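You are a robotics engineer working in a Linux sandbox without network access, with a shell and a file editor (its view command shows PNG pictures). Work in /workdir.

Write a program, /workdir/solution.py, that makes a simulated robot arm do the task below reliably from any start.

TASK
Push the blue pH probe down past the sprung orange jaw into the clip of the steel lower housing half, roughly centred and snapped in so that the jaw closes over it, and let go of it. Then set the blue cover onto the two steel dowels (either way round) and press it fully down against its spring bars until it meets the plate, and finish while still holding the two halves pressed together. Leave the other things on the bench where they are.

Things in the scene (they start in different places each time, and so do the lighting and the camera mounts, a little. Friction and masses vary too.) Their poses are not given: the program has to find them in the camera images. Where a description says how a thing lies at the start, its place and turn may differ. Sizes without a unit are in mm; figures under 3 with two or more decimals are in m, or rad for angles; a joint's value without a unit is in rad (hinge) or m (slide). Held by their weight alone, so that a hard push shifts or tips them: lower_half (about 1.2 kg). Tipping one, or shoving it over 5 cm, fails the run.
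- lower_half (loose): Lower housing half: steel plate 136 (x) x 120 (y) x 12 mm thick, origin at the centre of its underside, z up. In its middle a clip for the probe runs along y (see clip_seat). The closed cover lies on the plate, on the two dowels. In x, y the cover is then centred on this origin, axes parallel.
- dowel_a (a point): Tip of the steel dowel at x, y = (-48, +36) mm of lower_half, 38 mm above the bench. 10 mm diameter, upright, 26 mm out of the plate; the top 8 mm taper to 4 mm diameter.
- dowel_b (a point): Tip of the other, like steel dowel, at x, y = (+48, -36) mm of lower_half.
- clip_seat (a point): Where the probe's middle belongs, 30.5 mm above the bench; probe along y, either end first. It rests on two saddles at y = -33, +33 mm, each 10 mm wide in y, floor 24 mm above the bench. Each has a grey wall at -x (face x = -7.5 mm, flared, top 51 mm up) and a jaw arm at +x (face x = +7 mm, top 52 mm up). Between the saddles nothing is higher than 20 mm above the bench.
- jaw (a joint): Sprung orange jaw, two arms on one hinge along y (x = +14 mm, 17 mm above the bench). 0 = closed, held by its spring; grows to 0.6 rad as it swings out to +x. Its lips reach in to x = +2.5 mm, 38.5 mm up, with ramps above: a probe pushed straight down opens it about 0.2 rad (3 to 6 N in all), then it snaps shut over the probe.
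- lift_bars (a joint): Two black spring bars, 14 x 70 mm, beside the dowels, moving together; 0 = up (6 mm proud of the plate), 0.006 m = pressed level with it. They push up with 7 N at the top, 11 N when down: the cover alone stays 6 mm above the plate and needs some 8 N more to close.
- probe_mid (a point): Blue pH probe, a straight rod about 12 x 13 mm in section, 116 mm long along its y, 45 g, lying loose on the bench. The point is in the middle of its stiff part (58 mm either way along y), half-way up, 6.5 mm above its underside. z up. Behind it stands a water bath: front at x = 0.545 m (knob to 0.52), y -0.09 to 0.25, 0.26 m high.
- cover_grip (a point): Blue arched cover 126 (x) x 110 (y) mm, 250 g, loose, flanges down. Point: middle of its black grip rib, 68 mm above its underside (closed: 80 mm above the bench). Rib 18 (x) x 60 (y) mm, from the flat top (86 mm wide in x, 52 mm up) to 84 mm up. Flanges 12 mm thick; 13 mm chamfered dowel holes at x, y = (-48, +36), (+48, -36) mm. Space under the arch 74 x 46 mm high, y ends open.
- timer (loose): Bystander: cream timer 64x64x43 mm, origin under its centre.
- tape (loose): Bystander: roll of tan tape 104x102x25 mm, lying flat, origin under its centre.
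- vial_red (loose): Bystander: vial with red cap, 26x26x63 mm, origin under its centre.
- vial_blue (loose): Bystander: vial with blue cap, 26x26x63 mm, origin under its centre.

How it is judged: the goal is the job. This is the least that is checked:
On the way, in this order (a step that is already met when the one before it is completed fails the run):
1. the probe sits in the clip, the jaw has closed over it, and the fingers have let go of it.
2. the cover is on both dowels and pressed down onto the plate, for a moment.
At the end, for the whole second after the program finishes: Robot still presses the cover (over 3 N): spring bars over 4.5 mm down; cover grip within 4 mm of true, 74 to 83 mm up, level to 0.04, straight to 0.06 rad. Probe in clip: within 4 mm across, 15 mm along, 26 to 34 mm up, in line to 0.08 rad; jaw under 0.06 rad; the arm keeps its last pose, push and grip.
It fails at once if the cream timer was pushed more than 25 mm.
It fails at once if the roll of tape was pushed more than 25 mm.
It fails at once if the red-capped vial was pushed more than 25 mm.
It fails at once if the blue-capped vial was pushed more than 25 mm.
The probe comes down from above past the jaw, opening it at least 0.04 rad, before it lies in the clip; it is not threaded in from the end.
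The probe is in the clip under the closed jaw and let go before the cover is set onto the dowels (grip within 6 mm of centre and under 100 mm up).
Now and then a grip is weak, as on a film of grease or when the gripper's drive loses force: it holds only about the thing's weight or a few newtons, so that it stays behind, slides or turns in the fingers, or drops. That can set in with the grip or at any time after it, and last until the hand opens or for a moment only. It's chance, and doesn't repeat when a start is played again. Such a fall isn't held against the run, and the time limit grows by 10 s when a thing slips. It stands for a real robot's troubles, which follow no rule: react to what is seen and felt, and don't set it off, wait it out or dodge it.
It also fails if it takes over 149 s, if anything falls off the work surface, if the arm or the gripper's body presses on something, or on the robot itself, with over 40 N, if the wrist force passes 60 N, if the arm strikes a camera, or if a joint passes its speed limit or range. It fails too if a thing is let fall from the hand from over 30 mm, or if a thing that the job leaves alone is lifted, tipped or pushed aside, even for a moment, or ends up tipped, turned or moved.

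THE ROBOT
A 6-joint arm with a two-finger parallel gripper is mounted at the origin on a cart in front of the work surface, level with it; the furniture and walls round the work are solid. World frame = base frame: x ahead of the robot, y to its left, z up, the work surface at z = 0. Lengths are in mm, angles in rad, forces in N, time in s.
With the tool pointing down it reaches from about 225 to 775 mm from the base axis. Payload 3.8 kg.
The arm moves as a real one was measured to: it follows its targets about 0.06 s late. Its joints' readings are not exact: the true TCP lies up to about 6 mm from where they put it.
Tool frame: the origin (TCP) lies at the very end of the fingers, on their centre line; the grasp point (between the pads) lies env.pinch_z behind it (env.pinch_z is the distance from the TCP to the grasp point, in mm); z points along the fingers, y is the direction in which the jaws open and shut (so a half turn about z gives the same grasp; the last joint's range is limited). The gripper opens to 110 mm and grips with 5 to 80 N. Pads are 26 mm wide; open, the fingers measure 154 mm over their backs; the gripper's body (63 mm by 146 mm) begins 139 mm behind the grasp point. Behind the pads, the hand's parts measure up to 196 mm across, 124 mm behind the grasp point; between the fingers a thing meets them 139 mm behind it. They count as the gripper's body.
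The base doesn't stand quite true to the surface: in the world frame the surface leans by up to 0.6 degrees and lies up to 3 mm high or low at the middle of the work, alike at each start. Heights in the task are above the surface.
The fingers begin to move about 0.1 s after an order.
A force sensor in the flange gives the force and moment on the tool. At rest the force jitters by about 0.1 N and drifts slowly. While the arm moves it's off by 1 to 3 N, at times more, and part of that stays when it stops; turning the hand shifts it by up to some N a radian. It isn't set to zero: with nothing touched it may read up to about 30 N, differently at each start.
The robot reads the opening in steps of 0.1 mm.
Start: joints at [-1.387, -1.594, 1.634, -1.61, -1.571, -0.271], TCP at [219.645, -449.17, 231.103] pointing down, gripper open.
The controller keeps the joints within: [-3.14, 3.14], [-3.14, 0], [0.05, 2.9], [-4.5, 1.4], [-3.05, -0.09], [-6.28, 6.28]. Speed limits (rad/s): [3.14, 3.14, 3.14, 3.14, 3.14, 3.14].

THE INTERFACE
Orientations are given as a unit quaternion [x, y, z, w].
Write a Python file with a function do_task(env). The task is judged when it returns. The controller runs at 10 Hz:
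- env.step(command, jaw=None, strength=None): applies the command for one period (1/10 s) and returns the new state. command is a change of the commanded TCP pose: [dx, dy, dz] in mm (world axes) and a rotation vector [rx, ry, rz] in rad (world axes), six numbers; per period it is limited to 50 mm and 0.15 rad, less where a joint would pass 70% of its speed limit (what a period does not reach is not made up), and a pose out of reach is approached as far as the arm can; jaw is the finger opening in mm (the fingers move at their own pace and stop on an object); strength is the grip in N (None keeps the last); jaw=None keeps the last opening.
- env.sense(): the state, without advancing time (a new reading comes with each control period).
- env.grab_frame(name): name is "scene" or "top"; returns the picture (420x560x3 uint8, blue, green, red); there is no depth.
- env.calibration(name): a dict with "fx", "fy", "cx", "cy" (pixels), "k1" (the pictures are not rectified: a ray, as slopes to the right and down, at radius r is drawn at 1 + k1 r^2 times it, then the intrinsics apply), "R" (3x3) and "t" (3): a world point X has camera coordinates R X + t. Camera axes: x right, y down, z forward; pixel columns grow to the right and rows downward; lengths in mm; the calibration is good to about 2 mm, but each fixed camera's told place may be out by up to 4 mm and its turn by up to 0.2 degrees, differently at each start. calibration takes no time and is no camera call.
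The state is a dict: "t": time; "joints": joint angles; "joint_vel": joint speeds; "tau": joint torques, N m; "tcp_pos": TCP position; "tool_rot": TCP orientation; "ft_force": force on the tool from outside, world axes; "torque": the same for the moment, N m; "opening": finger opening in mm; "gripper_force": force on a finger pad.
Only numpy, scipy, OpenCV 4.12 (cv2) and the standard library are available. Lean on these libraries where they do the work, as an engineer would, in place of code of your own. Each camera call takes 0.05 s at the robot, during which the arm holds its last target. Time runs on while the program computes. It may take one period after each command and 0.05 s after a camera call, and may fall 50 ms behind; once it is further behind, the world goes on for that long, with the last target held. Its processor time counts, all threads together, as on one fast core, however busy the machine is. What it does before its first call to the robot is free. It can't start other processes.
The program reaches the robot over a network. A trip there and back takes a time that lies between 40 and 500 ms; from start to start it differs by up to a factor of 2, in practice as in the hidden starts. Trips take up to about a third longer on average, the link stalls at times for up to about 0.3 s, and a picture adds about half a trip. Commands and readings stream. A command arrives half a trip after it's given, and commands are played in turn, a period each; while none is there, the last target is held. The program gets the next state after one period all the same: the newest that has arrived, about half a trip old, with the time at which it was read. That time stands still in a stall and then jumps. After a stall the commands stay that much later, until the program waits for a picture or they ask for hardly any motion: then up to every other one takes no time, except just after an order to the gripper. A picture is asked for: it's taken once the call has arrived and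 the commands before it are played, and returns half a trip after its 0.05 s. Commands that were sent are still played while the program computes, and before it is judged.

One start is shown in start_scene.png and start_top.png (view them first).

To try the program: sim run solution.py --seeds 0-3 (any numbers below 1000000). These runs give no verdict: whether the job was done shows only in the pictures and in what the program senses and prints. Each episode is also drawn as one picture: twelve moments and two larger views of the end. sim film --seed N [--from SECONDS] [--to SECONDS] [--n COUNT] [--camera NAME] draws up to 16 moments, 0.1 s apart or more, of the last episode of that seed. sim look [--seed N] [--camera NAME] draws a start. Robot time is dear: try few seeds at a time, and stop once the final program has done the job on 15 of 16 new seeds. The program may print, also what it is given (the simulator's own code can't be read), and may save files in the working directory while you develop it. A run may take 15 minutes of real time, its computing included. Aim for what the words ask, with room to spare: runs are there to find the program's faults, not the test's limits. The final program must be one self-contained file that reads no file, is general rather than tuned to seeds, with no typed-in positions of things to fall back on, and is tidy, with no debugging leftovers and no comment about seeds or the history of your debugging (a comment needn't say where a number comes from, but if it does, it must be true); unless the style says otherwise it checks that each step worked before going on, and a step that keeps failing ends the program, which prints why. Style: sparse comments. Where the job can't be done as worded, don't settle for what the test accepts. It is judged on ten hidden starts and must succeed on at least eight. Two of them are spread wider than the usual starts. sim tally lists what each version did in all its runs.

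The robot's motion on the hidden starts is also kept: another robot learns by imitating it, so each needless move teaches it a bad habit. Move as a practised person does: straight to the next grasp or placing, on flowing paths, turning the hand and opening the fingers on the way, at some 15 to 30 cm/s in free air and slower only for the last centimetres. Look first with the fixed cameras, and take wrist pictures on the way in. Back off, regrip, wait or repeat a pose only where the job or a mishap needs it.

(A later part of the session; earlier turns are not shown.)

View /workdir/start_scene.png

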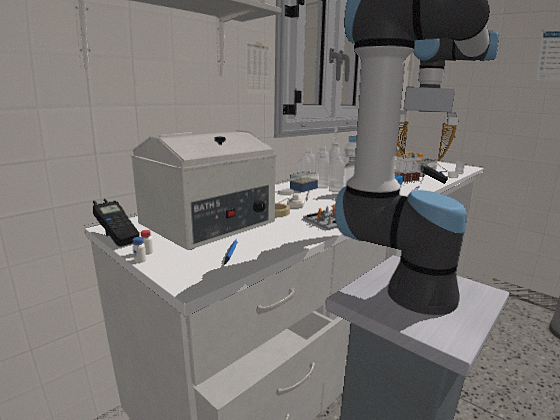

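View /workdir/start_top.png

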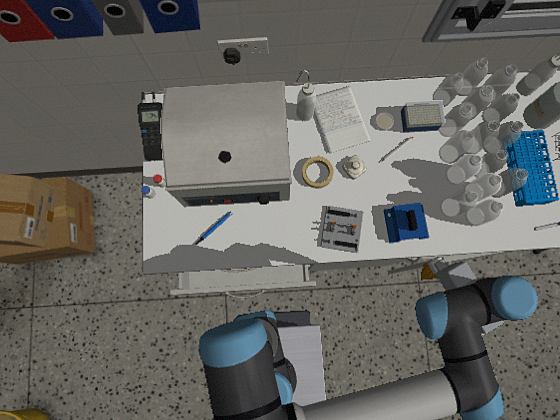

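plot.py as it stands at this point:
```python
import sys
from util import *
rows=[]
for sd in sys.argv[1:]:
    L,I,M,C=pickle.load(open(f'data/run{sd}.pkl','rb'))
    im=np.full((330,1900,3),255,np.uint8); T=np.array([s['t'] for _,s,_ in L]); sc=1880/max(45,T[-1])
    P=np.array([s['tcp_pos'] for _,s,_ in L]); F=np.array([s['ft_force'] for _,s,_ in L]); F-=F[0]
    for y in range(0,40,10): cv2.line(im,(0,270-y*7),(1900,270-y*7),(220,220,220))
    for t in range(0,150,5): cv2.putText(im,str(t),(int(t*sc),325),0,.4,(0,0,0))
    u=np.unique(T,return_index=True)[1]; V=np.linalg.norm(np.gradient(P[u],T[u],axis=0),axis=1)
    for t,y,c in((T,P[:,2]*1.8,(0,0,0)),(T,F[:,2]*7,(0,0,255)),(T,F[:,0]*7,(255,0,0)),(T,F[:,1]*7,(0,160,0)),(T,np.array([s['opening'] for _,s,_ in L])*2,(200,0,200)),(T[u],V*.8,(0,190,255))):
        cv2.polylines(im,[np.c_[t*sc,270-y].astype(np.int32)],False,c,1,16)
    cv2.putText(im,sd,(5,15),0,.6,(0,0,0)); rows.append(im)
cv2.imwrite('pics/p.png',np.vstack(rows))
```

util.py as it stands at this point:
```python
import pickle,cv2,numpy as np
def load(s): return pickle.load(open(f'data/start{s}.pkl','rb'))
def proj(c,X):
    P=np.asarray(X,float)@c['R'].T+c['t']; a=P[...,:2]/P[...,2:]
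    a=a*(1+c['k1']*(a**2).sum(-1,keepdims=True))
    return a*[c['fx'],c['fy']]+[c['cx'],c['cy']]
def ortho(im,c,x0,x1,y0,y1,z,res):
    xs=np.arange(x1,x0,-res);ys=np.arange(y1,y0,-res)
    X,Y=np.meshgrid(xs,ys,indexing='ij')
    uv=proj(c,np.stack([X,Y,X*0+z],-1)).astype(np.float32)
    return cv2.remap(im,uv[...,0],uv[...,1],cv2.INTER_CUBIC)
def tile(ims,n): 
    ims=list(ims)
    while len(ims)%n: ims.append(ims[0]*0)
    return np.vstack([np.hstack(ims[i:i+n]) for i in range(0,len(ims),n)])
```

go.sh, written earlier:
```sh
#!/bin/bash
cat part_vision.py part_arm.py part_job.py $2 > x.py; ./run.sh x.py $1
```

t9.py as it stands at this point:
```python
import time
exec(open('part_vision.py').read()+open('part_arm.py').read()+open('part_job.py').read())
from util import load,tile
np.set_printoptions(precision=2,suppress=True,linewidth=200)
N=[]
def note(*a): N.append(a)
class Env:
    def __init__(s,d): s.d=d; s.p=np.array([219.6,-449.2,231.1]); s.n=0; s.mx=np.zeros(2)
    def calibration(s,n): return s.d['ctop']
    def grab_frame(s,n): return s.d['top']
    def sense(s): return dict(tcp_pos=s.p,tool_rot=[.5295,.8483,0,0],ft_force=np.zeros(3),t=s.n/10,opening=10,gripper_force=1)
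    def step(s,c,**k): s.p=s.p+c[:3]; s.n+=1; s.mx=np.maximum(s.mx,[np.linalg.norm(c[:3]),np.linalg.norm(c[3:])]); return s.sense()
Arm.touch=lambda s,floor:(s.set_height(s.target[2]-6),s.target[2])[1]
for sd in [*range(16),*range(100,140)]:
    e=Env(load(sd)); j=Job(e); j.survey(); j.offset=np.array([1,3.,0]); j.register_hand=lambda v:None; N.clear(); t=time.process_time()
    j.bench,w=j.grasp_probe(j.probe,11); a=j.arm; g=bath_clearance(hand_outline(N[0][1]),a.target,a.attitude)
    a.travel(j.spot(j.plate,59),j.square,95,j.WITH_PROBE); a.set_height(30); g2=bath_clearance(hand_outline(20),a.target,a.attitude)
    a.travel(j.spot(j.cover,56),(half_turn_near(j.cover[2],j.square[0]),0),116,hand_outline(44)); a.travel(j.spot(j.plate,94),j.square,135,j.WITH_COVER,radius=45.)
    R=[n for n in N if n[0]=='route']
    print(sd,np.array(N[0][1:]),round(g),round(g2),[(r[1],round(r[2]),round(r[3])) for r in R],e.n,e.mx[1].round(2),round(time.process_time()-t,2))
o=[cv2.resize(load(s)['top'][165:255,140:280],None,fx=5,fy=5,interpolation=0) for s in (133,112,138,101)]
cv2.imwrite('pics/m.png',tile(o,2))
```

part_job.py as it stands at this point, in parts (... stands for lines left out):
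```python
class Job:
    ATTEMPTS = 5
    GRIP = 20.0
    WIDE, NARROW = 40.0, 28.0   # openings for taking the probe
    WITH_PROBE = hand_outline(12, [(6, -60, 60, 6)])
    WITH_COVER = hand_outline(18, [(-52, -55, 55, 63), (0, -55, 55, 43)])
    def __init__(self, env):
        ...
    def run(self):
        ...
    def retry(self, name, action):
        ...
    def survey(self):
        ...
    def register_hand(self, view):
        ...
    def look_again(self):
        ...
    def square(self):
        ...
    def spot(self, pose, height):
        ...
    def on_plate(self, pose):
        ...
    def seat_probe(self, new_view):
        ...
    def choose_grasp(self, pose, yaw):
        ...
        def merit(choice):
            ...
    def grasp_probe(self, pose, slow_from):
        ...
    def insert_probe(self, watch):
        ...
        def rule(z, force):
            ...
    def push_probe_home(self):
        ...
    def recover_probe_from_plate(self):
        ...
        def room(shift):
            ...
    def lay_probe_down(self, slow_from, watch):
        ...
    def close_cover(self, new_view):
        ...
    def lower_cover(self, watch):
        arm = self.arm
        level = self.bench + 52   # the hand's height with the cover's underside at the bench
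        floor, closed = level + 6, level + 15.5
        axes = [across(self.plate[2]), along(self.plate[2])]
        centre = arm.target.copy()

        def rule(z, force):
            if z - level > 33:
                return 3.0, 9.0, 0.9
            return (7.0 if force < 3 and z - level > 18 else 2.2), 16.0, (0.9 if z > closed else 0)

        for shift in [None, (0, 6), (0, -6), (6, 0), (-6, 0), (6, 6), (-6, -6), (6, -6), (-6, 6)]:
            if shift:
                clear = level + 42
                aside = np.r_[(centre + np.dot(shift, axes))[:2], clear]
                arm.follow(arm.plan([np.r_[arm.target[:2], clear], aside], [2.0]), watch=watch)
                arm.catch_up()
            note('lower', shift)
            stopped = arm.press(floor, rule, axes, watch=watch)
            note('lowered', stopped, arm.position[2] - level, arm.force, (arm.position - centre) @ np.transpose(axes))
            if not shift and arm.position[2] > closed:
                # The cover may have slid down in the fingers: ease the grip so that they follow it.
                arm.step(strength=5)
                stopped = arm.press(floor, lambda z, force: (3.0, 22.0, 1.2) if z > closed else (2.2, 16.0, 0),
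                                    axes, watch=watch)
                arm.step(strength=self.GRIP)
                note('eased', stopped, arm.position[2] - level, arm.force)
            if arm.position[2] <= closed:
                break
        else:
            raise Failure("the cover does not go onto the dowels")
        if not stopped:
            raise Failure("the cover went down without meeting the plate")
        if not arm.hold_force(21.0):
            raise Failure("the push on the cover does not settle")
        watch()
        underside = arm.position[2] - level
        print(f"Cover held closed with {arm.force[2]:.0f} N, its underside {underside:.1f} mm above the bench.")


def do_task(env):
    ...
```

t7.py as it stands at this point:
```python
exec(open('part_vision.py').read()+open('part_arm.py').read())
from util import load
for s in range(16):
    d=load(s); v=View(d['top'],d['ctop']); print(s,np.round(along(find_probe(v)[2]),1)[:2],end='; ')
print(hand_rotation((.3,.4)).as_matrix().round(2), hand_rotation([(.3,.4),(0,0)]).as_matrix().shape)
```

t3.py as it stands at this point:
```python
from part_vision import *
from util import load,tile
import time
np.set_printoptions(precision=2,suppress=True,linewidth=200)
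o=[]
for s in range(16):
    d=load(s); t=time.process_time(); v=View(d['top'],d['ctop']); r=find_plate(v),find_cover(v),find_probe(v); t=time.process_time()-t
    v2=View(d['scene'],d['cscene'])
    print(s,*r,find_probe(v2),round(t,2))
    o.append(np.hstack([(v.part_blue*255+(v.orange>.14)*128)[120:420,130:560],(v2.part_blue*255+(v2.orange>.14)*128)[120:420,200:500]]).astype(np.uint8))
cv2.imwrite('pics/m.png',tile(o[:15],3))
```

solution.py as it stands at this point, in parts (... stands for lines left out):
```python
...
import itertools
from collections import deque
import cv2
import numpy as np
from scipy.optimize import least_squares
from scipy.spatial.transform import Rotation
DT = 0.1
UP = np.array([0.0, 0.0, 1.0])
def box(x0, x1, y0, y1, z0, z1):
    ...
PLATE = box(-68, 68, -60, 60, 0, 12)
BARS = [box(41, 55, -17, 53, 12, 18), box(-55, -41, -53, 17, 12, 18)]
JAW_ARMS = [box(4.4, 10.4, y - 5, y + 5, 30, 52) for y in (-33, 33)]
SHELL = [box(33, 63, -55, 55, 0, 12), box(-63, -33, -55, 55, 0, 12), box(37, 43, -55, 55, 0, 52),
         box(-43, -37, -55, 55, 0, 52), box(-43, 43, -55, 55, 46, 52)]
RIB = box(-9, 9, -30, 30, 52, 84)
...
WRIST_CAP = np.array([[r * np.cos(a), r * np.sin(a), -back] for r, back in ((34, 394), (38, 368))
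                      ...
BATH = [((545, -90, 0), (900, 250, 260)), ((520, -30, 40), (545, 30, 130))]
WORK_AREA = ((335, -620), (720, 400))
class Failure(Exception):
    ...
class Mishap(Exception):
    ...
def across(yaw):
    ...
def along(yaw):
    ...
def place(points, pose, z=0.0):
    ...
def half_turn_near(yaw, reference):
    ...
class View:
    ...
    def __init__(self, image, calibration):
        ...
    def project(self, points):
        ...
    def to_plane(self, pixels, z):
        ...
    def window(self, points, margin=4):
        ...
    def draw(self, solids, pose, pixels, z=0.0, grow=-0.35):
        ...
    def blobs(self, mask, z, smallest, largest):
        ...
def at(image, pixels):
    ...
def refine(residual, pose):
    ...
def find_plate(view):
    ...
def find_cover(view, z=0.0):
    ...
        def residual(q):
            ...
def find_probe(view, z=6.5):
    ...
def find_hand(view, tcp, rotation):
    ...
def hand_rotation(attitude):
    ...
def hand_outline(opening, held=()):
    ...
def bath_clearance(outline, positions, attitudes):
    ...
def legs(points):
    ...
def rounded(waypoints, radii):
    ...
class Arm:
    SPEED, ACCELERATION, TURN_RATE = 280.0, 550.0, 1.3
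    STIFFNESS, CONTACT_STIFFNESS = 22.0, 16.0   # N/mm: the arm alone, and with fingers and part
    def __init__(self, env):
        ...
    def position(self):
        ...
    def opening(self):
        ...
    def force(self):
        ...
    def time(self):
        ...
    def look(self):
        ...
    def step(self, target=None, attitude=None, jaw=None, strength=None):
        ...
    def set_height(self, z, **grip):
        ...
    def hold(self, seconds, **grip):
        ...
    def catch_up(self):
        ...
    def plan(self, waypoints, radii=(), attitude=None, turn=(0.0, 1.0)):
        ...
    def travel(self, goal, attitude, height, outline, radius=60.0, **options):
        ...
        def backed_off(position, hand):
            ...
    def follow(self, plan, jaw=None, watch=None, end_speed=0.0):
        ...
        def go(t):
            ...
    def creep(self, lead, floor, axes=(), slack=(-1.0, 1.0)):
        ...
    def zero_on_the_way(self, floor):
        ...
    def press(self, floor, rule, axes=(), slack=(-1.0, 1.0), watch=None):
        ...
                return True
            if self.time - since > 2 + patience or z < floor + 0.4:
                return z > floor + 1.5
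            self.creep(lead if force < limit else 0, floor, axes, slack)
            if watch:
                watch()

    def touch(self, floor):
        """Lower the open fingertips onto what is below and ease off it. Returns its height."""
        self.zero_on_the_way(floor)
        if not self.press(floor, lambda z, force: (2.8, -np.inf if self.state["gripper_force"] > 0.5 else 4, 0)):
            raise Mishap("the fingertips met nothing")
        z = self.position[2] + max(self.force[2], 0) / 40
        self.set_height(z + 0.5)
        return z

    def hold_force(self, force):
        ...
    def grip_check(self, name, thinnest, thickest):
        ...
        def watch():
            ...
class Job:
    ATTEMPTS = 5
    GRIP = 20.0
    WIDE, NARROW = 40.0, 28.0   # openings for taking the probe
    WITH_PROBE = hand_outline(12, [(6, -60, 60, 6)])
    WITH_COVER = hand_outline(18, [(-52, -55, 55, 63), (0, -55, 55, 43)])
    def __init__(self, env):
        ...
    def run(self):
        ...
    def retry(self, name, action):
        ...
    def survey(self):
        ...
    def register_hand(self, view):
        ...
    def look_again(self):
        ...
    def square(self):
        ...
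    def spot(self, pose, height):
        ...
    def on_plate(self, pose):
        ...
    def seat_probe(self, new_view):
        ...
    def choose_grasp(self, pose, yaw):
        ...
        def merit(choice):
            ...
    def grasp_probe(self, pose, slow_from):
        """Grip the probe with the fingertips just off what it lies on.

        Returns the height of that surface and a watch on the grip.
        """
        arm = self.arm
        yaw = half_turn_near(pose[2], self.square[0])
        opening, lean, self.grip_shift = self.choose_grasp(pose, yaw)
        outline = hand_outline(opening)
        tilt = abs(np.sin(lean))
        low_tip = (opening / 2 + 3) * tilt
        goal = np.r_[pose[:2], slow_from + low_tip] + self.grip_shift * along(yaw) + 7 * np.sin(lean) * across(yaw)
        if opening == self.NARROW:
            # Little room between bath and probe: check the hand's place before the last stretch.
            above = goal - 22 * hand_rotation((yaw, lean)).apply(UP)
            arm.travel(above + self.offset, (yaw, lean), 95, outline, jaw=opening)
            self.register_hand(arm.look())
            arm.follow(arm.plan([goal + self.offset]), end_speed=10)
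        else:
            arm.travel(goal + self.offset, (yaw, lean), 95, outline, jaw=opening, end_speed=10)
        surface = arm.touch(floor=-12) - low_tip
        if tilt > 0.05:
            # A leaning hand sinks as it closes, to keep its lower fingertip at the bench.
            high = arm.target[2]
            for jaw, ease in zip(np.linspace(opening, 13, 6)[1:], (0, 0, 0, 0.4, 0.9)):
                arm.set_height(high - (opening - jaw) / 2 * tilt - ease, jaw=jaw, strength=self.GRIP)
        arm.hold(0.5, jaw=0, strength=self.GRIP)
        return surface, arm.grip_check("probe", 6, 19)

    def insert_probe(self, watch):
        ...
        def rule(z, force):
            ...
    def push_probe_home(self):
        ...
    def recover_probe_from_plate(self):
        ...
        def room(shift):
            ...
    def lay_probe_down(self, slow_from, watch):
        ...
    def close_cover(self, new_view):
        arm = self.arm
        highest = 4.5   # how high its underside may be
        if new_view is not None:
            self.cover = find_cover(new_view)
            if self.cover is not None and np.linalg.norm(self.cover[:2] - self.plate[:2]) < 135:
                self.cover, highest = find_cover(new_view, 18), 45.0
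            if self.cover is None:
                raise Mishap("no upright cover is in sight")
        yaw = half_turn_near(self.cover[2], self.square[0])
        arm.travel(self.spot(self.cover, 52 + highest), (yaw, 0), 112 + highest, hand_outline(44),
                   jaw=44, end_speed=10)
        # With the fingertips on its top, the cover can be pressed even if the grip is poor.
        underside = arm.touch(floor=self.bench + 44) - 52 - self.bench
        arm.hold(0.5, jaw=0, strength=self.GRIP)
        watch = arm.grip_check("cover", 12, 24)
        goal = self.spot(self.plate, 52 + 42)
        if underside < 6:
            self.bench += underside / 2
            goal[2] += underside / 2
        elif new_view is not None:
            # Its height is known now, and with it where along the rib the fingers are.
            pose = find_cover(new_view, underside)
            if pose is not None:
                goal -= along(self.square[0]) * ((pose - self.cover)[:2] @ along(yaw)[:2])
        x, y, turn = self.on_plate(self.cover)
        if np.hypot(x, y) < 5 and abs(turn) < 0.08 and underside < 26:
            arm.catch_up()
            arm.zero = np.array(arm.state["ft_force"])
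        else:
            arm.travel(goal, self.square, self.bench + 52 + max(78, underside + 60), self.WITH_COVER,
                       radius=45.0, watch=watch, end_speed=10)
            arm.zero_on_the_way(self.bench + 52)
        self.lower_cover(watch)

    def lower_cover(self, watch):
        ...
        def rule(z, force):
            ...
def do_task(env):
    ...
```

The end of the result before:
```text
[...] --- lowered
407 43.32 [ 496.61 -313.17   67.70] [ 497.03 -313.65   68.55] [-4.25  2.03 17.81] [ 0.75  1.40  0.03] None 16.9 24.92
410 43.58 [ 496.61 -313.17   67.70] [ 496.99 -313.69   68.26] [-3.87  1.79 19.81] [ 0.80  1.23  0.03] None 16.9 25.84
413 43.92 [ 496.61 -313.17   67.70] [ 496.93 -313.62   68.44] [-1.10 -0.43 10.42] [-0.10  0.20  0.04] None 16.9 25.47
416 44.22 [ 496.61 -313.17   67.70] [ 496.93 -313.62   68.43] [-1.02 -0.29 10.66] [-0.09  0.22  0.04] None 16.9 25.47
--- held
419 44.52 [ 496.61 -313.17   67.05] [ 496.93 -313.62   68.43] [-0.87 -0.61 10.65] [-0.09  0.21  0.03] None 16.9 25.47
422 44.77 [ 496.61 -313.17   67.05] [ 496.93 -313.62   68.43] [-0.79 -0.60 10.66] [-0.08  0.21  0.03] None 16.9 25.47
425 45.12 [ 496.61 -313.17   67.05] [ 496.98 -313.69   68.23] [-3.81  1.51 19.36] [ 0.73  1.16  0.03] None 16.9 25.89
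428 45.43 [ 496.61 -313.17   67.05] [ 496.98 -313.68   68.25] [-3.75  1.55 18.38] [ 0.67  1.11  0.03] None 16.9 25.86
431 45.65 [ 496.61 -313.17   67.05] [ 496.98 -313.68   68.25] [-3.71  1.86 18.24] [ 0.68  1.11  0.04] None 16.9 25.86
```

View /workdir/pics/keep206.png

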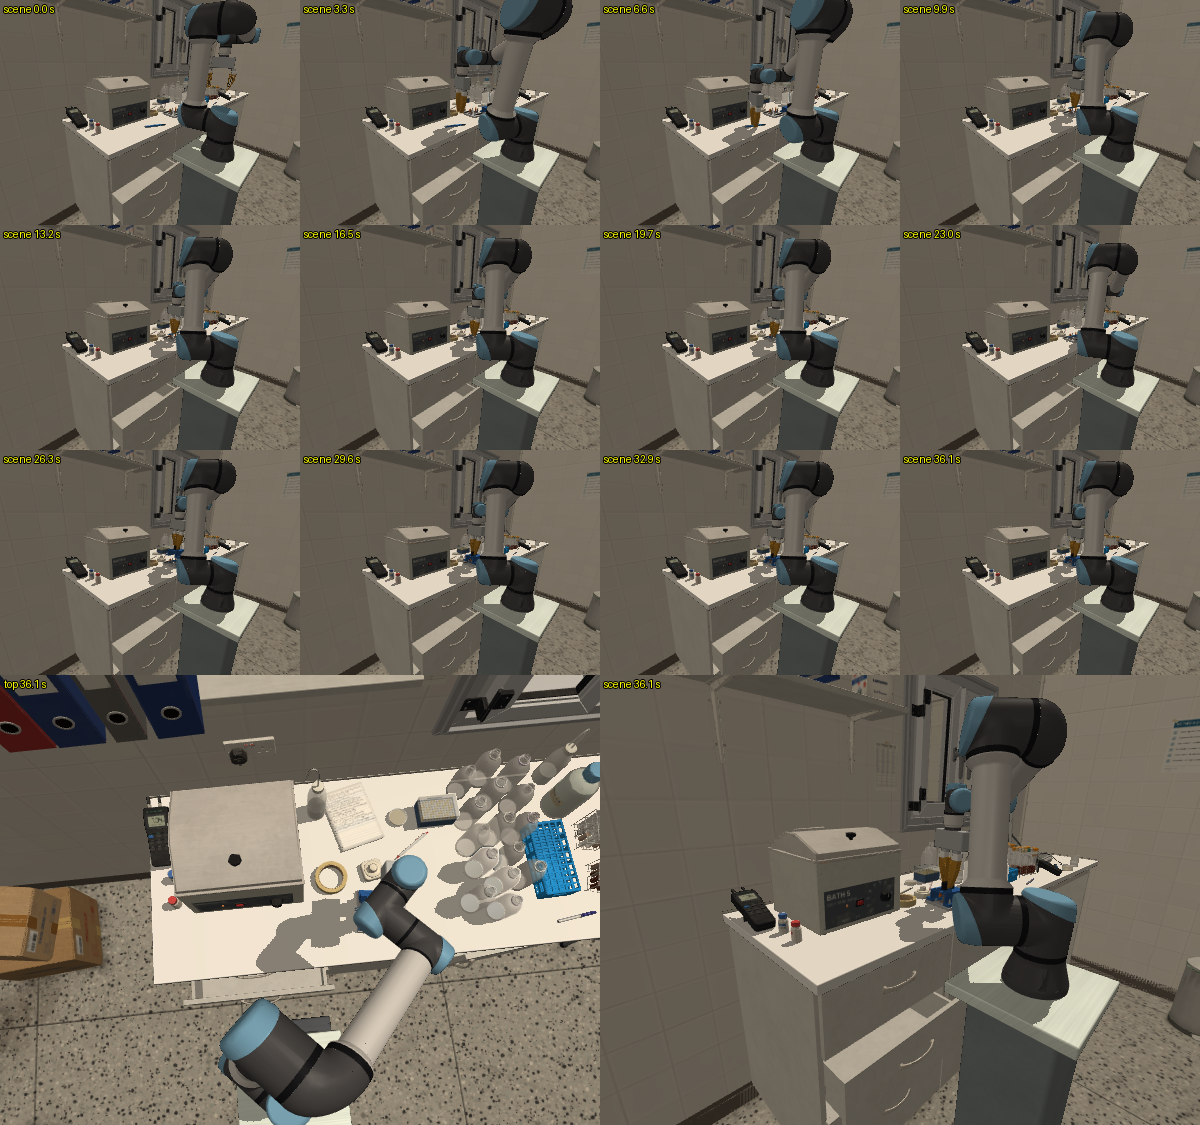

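```bash
cd /workdir; python3 - <<'E'
s=open('part_job.py').read()
s=s.replace("floor, closed = level + 6, level + 15.5","floor, closed = level + 6, level + 14")
s=s.replace("if not shift and arm.position[2] > closed:","if not shift and arm.position[2] > closed - 0.7:")
s=s.replace('''                stopped = arm.press(floor, lambda z, force: (3.0, 22.0, 1.2) if z > closed else (2.2, 16.0, 0),
                                    axes, watch=watch)
''','''                stopped = arm.press(floor, lambda z, force: (3.0 if z > closed else 2.2, 22.0, 1.2), axes, watch=watch)
''')
open('part_job.py','w').write(s)
E
./go.sh 206 | grep -v route | tail -12; cp data/run206.pkl data/run206a.pkl;  ./go.sh 206 | grep -v route | tail -12; python3 plot.py 206a 206
```

View /workdir/pics/p.png

```text
    Probe seated, its underside 24.0 mm above the bench.
    [201 21.6] touch
    [218 23.4] cover underside 1.42
    [252 26.6] lower None
    [323 33.8] lowered True 14.81 [-2.94  3.66 24.71] [ 0.04 -0.03]
    [385 40.1] eased True 10.22 [-2.54  2.49 24.02]
    [397 41.2] held [ 0.82 -0.51 14.54] 68.79
    [410 42.5] held [-0.9   1.   18.89] 68.67
    Cover held closed with 19 N, its underside 10.3 mm above the bench.
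    LOG r_1799215889894288776
seed 206 drawn, picture: /workdir/pics/film_95_206.png
1 run
    [88 10.3] insert -1.5
    [175 19.1] inserted True 23.96 45.12 [-3.14  2.79 15.47] -0.13
    Probe seated, its underside 24.0 mm above the bench.
    [201 21.6] touch
    [218 23.4] cover underside 1.42
    [252 26.6] lower None
    [317 33.3] lowered True 11.99 [-4.62  3.64 18.68] [ 0.06 -0.06]
    [330 34.5] held [-2.58  2.69 16.44] 70.35
    Cover held closed with 16 N, its underside 12.0 mm above the bench.
    LOG r_1799215919567384102
seed 206 drawn, picture: /workdir/pics/film_96_206.png
1 run
```

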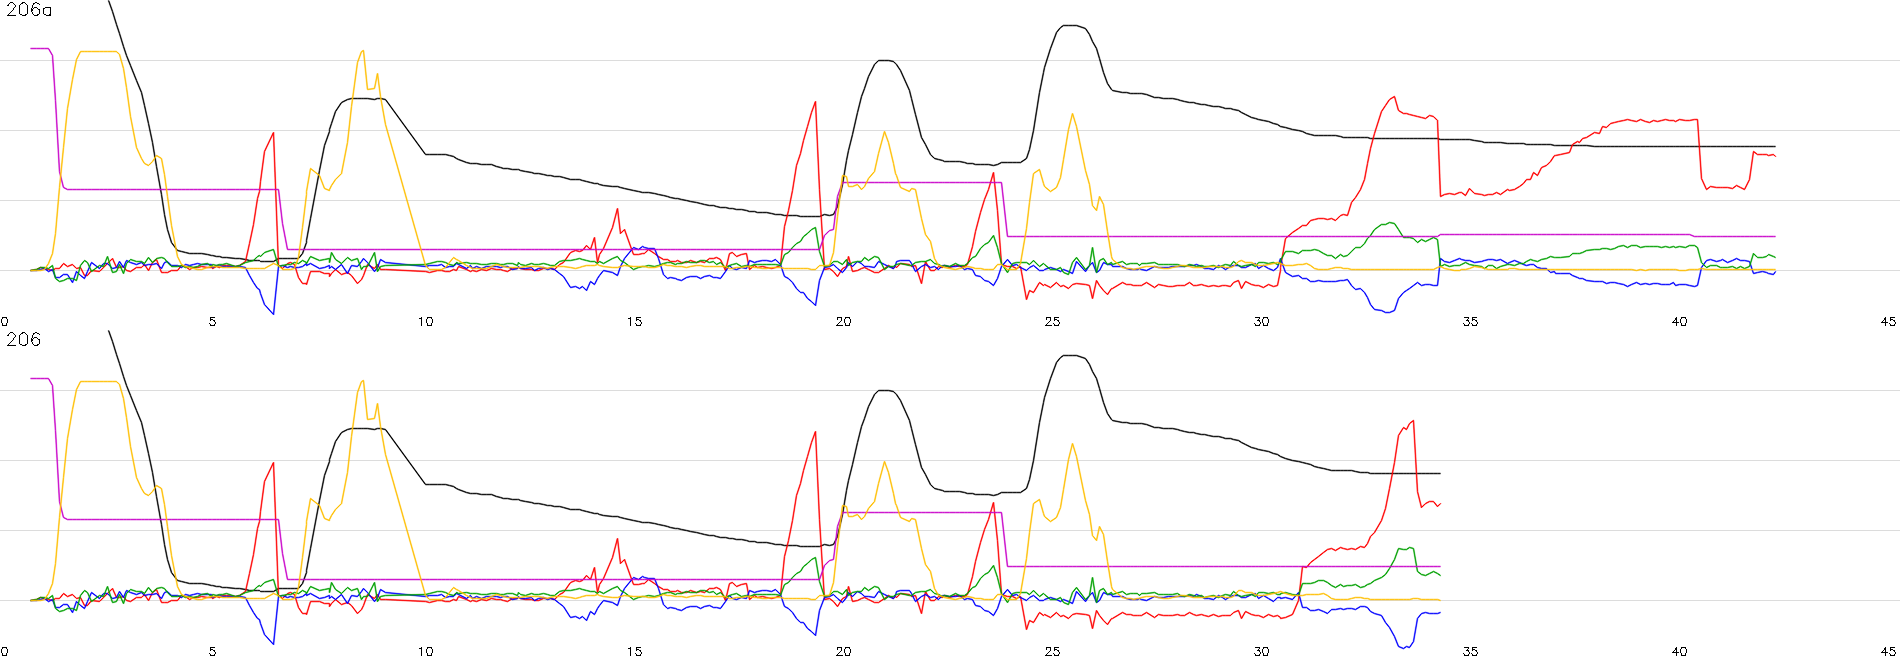

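```bash
cd /workdir; python3 - <<'E'
s=open('part_job.py').read()
s=s.replace('''                stopped = arm.press(floor, lambda z, force: (3.0 if z > closed else 2.2, 22.0, 1.2), axes, watch=watch)
''','''                stopped = arm.press(floor, lambda z, force: (3.0, 22.0, 1.2) if z > level + 12 else (2.2, 17.0, 0),
                                    axes, watch=watch)
''')
s=s.replace("arm.touch(floor=self.bench + 44)","arm.touch(floor=self.bench + 44, gap=0)").replace("arm.touch(floor=-12)","arm.touch(floor=-12, gap=0.5)")
open('part_job.py','w').write(s)
s=open('part_arm.py').read()
s=s.replace("def touch(self, floor):","def touch(self, floor, gap):").replace("self.set_height(z + 0.5)","self.set_height(z + gap)").replace("and ease off it. Returns its height.","and ease off to `gap` above it. Returns its height.")
open('part_arm.py','w').write(s)
E
cat part_vision.py part_arm.py part_job.py | grep -v '^ *note(' > solution.py; sim run solution.py --seeds 300-307 | grep -v -e drawn -e printed:
```

```bash
cd /workdir; sim run solution.py --seeds 308-315 | grep -v -e drawn -e printed:
```

```text
seed 300: ran (45.6 s, 0.06 s of it while the program computed)
  peaks (forces smoothed over 0.04 s; joint_speed as a share of its limit): {'wrist_N': 26.92, 'joint_speed': 0.29}
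    The probe did not reach its seat in the fingers; pushing it home.
    Probe pushed home, its top 35.1 mm above the bench.
    Cover held closed with 18 N, its underside 11.8 mm above the bench.
seed 301: ran (36.98 s, 0.07 s of it while the program computed)
  peaks (forces smoothed over 0.04 s; joint_speed as a share of its limit): {'wrist_N': 31.1, 'joint_speed': 0.26}
    Probe seated, its underside 23.8 mm above the bench.
    Cover held closed with 20 N, its underside 11.6 mm above the bench.
seed 302: ran (36.51 s, 0.07 s of it while the program computed)
  peaks (forces smoothed over 0.04 s; joint_speed as a share of its limit): {'wrist_N': 25.13, 'joint_speed': 0.44}
    Probe seated, its underside 23.8 mm above the bench.
    Cover held closed with 16 N, its underside 11.6 mm above the bench.
seed 303: ran (35.71 s, 0.08 s of it while the program computed)
  peaks (forces smoothed over 0.04 s; joint_speed as a share of its limit): {'wrist_N': 33.47, 'joint_speed': 0.35}
    Probe seated, its underside 24.3 mm above the bench.
    Cover held closed with 20 N, its underside 12.0 mm above the bench.
seed 304: ran (35.38 s, 0.07 s of it while the program computed)
  peaks (forces smoothed over 0.04 s; joint_speed as a share of its limit): {'wrist_N': 28.95, 'joint_speed': 0.28}
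    Probe seated, its underside 24.0 mm above the bench.
    Cover held closed with 20 N, its underside 11.7 mm above the bench.
seed 305: ran (37.19 s, 0.07 s of it while the program computed)
  peaks (forces smoothed over 0.04 s; joint_speed as a share of its limit): {'wrist_N': 29.17, 'joint_speed': 0.29}
    Probe seated, its underside 23.7 mm above the bench.
    Cover held closed with 17 N, its underside 11.8 mm above the bench.
seed 306: ran (39.78 s, 0.07 s of it while the program computed)
  peaks (forces smoothed over 0.04 s; joint_speed as a share of its limit): {'wrist_N': 30.72, 'joint_speed': 0.43}
    Probe seated, its underside 24.0 mm above the bench.
    Cover held closed with 20 N, its underside 11.7 mm above the bench.
seed 307: ran (34.21 s, 0.07 s of it while the program computed)
  peaks (forces smoothed over 0.04 s; joint_speed as a share of its limit): {'wrist_N': 27.94, 'joint_speed': 0.46}
    Probe seated, its underside 24.2 mm above the bench.
    Cover held closed with 18 N, its underside 12.0 mm above the bench.
8 run
```

```text
seed 308: ran (39.64 s, 0.06 s of it while the program computed)
  peaks (forces smoothed over 0.04 s; joint_speed as a share of its limit): {'wrist_N': 27.41, 'joint_speed': 0.46}
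    Probe seated, its underside 24.0 mm above the bench.
    Cover held closed with 20 N, its underside 11.6 mm above the bench.
seed 309: ran (40.36 s, 0.07 s of it while the program computed)
  peaks (forces smoothed over 0.04 s; joint_speed as a share of its limit): {'wrist_N': 26.87, 'joint_speed': 0.49}
    Probe seated, its underside 23.9 mm above the bench.
    Cover held closed with 16 N, its underside 11.5 mm above the bench.
seed 310: ran (39.32 s, 0.07 s of it while the program computed)
  peaks (forces smoothed over 0.04 s; joint_speed as a share of its limit): {'wrist_N': 28.52, 'joint_speed': 0.47}
    Probe seated, its underside 24.2 mm above the bench.
    Cover held closed with 16 N, its underside 11.7 mm above the bench.
seed 311: ran (53.53 s, 0.07 s of it while the program computed)
  peaks (forces smoothed over 0.04 s; joint_speed as a share of its limit): {'wrist_N': 27.25, 'joint_speed': 0.46}
    The probe did not reach its seat in the fingers; pushing it home.
    Probe pushed home, its top 34.9 mm above the bench.
    Cover held closed with 17 N, its underside 11.8 mm above the bench.
seed 312: ran (35.02 s, 0.07 s of it while the program computed)
  peaks (forces smoothed over 0.04 s; joint_speed as a share of its limit): {'wrist_N': 29.07, 'joint_speed': 0.27}
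    Probe seated, its underside 23.8 mm above the bench.
    Cover held closed with 21 N, its underside 11.7 mm above the bench.
seed 313: ran (40.67 s, 0.08 s of it while the program computed)
  peaks (forces smoothed over 0.04 s; joint_speed as a share of its limit): {'wrist_N': 27.31, 'joint_speed': 0.43}
    Probe seated, its underside 24.6 mm above the bench.
    Cover held closed with 17 N, its underside 11.9 mm above the bench.
seed 314: ran (36.46 s, 0.08 s of it while the program computed)
  peaks (forces smoothed over 0.04 s; joint_speed as a share of its limit): {'wrist_N': 30.31, 'joint_speed': 0.49}
    Probe seated, its underside 25.2 mm above the bench.
    Cover held closed with 19 N, its underside 11.7 mm above the bench.
seed 315: ran (41.53 s, 0.12 s of it while the program computed)
  peaks (forces smoothed over 0.04 s; joint_speed as a share of its limit): {'wrist_N': 29.82, 'joint_speed': 0.35}
    Probe seated, its underside 24.2 mm above the bench.
    Cover held closed with 20 N, its underside 12.0 mm above the bench.
8 run
```

```bash
cd /workdir; python3 - <<'E'
import glob
from util import *
o=[];o2=[]
for s in range(300,316):
    im=cv2.imread(glob.glob(f'pics/film_*_{s}.png')[0]); z=cv2.resize(im[820:960,860:1000],None,fx=3.4,fy=3.4,interpolation=2); cv2.putText(z,str(s),(5,25),0,.8,(0,0,255),2); o.append(z)
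cv2.imwrite('pics/m.png',tile(o,4))
E
./go.sh 300,311 | grep -v -e route -e touch; python3 plot.py 300 311
```

View /workdir/pics/m.png

```text
seed 300: ran (35.53 s, 0.06 s of it while the program computed)
  peaks (forces smoothed over 0.04 s; joint_speed as a share of its limit): {'wrist_N': 29.47, 'joint_speed': 0.29}
  printed:
    [0 0.5] [ 441.55 -305.8    -0.17] [ 460.76 -477.57    0.19] [426.11 334.74   0.91]
    [0 0.5] offset True [ 4.98 -0.44  0.  ] [0.01 0.   0.  ]
    [0 0.5] grasp 40.0 0.0 0
    [61 6.6] bench 5.57
    [101 11.3] offset True [5.   2.34 0.  ] [-0.03  0.04 -0.07]
    [103 11.5] insert -1.5
    [177 18.8] inserted True 24.22 47.43 [-3.45  3.66 15.03] -1.63
    Probe seated, its underside 24.2 mm above the bench.
    [220 23.1] cover underside 1.26
    [253 26.4] lower None
    [313 32.5] lowered True 11.89 [-3.8   3.49 16.31] [-0.08 -0.03]
    [326 33.8] held [-4.87  4.09 19.89] 70.24
    Cover held closed with 20 N, its underside 11.8 mm above the bench.
    LOG r_1799216178037535312
seed 311: ran (41.31 s, 0.07 s of it while the program computed)
  peaks (forces smoothed over 0.04 s; joint_speed as a share of its limit): {'wrist_N': 29.23, 'joint_speed': 0.46}
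  printed:
    [0 0.9] [ 486.31 -200.54    0.14] [ 528.39 -426.45    1.71] [462.6  229.93  -0.26]
    [0 0.9] offset True [-1.7  -0.72  0.  ] [0. 0. 0.]
    [0 0.9] grasp 40.0 0.08 0
    [65 7.4] bench 5.18
    [106 12.5] offset True [-2.85  0.95  0.  ] [-0.04  0.03 -0.05]
    [108 12.7] insert -1.5
    [202 22.0] inserted True 24.07 48.03 [-3.41  2.12 13.08] -0.8
    Probe seated, its underside 24.1 mm above the bench.
    [253 27.2] cover underside 1.2
    [293 31.2] lower None
    [363 38.2] lowered True 11.94 [-4.66  3.68 16.28] [ 0.19 -1.29]
    [375 39.4] held [-4.46  3.45 18.17] 69.73
    Cover held closed with 18 N, its underside 11.9 mm above the bench.
    LOG r_1799216185392475002
seed 300 drawn, picture: /workdir/pics/film_114_300.png
seed 311 drawn, picture: /workdir/pics/film_114_311.png
2 run
```

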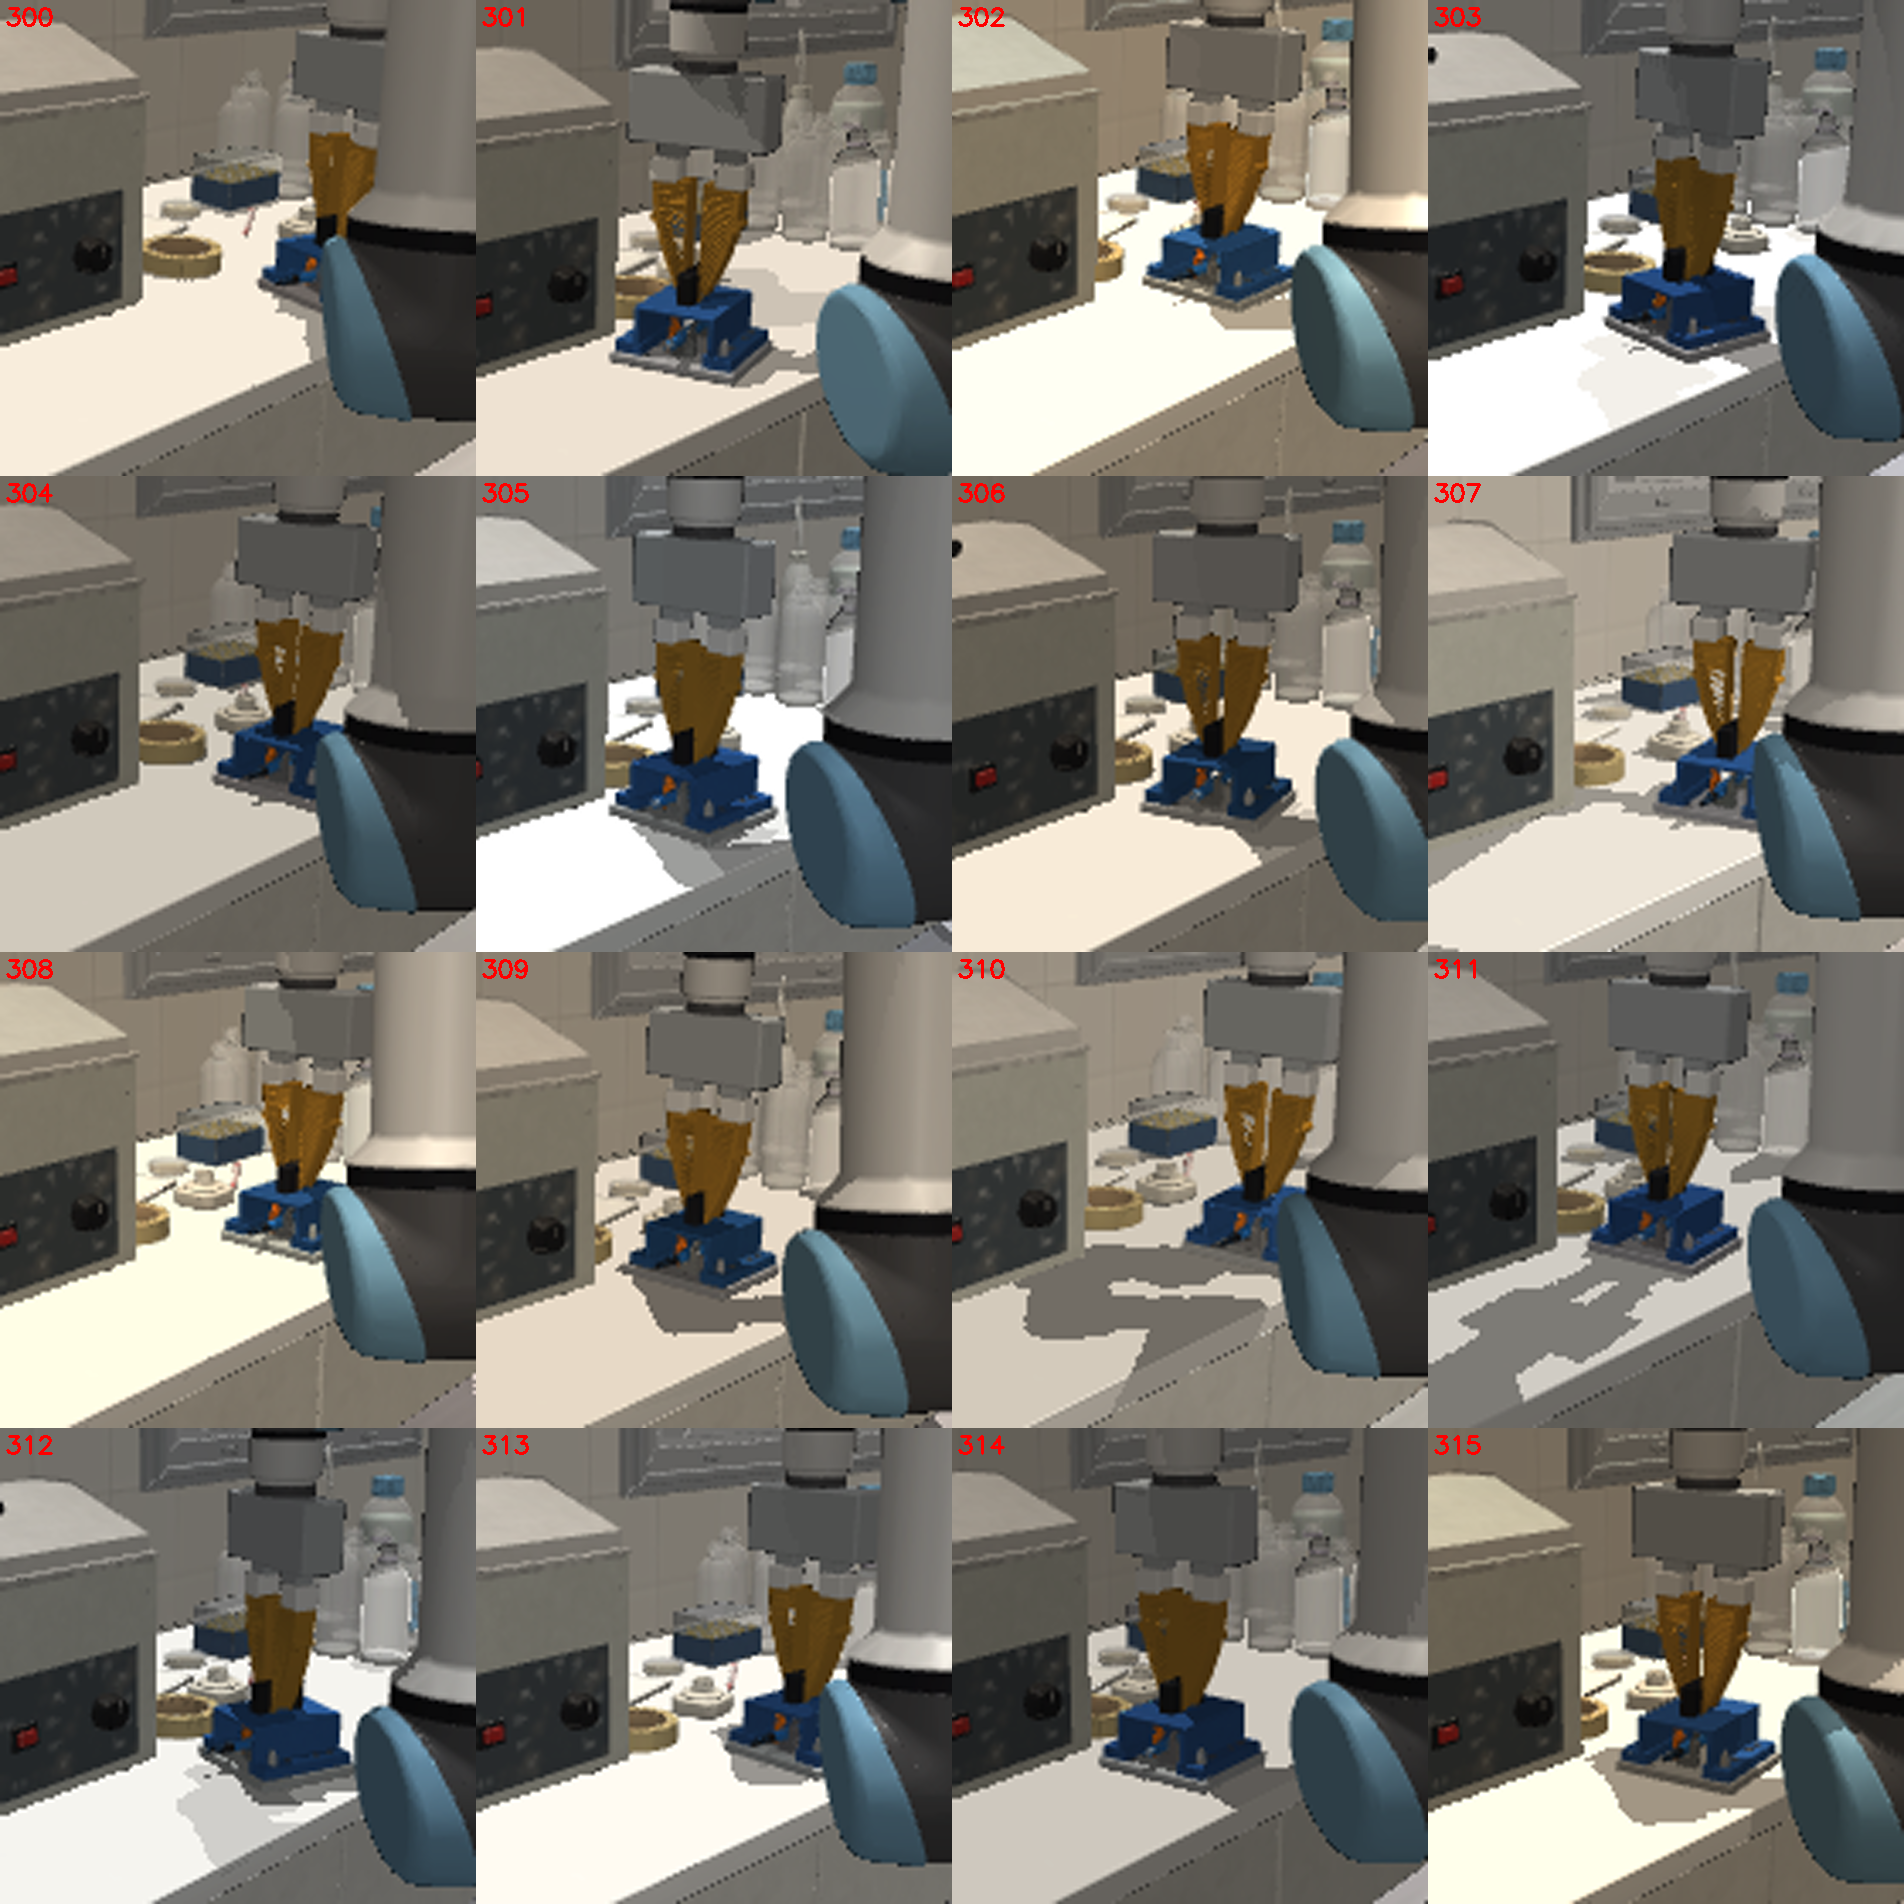

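```bash
cd /workdir && sim tally solution.py 2>&1 | tail -30; python3 -m py_compile solution.py && wc -l solution.py; grep -nE 'note\(|seed|open\(|imwrite' solution.py
```

```text
versions 1-8: 31 runs
version 9, dev.py: 1 runs, on seeds 1; peak wrist force 30 N, highest fall 0 mm, largest shift of a thing to be left alone 0 mm
version 10, dev.py: 1 runs, on seeds 4; peak wrist force 28 N, highest fall 29 mm, largest shift of a thing to be left alone 0 mm
version 11, dev.py: 1 runs, on seeds 13; peak wrist force 26 N, highest fall 0 mm, largest shift of a thing to be left alone 0 mm
version 12, grab.py: 40 runs, on seeds 100-139; peak wrist force 0 N, highest fall 0 mm, largest shift of a thing to be left alone 0 mm
version 13, dev.py: 8 runs, on seeds 103,106,112,116-117,132-133,138; peak wrist force 34 N, highest fall 0 mm, largest shift of a thing to be left alone 0 mm
version 14, dev.py: 1 runs, on seeds 132; peak wrist force 29 N, highest fall 0 mm, largest shift of a thing to be left alone 0 mm
version 15, dev.py: 2 runs, on seeds 103,112; peak wrist force 31 N, highest fall 0 mm, largest shift of a thing to be left alone 0 mm
version 16, solution.py: 8 runs, on seeds 200-207; peak wrist force 32 N, highest fall 0 mm, largest shift of a thing to be left alone 0 mm
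version 17, dev.py: 1 runs, on seeds 206; peak wrist force 27 N, highest fall 0 mm, largest shift of a thing to be left alone 0 mm
version 18, dev.py: 2 runs, on seeds 206; peak wrist force 27 N, highest fall 0 mm, largest shift of a thing to be left alone 0 mm
version 19, solution.py as it stands: 16 runs, on seeds 300-315; peak wrist force 34 N, highest fall 0 mm, largest shift of a thing to be left alone 0 mm
version 20, dev.py: 2 runs, on seeds 300,311; peak wrist force 30 N, highest fall 0 mm, largest shift of a thing to be left alone 0 mm
772 solution.py
```

```bash
cd /workdir && sim tally --help 2>&1 | head -20; cat go.sh; for f in $(grep -lE 'seed 4\b' /tmp/bash_jobs.*/*/stdout 2>/dev/null | xargs ls -tr | tail -3); do echo "== $f"; head -c 2500 $f; done
```

```text
usage: sim tally [-h] [program]

positional arguments:
  program

options:
  -h, --help  show this help message and exit
#!/bin/bash
cat part_vision.py part_arm.py part_job.py $2 > x.py; ./run.sh x.py $1
== last.log
seed 300: ran (35.53 s, 0.06 s of it while the program computed)
  peaks (forces smoothed over 0.04 s; joint_speed as a share of its limit): {'wrist_N': 29.47, 'joint_speed': 0.29}
  printed:
    [0 0.5] [ 441.55 -305.8    -0.17] [ 460.76 -477.57    0.19] [426.11 334.74   0.91]
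    [0 0.5] offset True [ 4.98 -0.44  0.  ] [0.01 0.   0.  ]
    [0 0.5] grasp 40.0 0.0 0
    [0 0.5] route 0 59.27 102.86
    [40 4.5] touch
    [61 6.6] bench 5.57
    [66 7.1] route 0 11.3 80.68
    [101 11.3] offset True [5.   2.34 0.  ] [-0.03  0.04 -0.07]
    [103 11.5] insert -1.5
    [177 18.8] inserted True 24.22 47.43 [-3.45  3.66 15.03] -1.63
    Probe seated, its underside 24.2 mm above the bench.
    [180 19.2] route 0 177.79 191.79
    [204 21.6] touch
    [220 23.1] cover underside 1.26
    [225 23.6] route 0 157.12 171.12
    [253 26.4] lower None
    [313 32.5] lowered True 11.89 [-3.8   3.49 16.31] [-0.08 -0.03]
    [326 33.8] held [-4.87  4.09 19.89] 70.24
    Cover held closed with 20 N, its underside 11.8 mm above the bench.
    LOG r_1799216178037535312
seed 311: ran (41.31 s, 0.07 s of it while the program computed)
  peaks (forces smoothed over 0.04 s; joint_speed as a share of its limit): {'wrist_N': 29.23, 'joint_speed': 0.46}
  printed:
    [0 0.9] [ 486.31 -200.54    0.14] [ 528.39 -426.45    1.71] [462.6  229.93  -0.26]
    [0 0.9] offset True [-1.7  -0.72  0.  ] [0. 0. 0.]
    [0 0.9] grasp 40.0 0.08 0
    [0 0.9] route 0 2.66 16.2
    [37 4.6] touch
    [65 7.4] bench 5.18
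    [75 8.4] route 1 2.2 16.2
    [106 12.5] offset True [-2.85  0.95  0.  ] [-0.04  0.03 -0.05]
    [108 12.7] insert -1.5
    [202 22.0] inserted True 24.07 48.03 [-3.41  2.12 13.08] -0.8
    Probe seated, its underside 24.1 mm above the bench.
    [205 22.4] route 0 53.0 67.0
    [234 25.3] touch
    [253 27.2] cover underside 1.2
    [258 27.7] route 0 32.67 45.96
    [293 31.2] lower None
    [363 38.2] lowered True 11.94 [-4.66  3.68 16.28] [ 0.19 -1.29]
    [375 39.4] held [-4.46  3.45 18.17] 69.73
    Cover held closed with 18 N, its underside 11.9 mm above the bench.
    LOG r_1799216185392475002
seed 300 drawn, picture: /workdir/pics/film_114_300.png
seed 311 drawn, picture: /workdir/pics/film_114_311.png
2 run
== data
== __pycache__
head: error reading 'data': Is a directory
head: error reading '__pycache__': Is a directory
```

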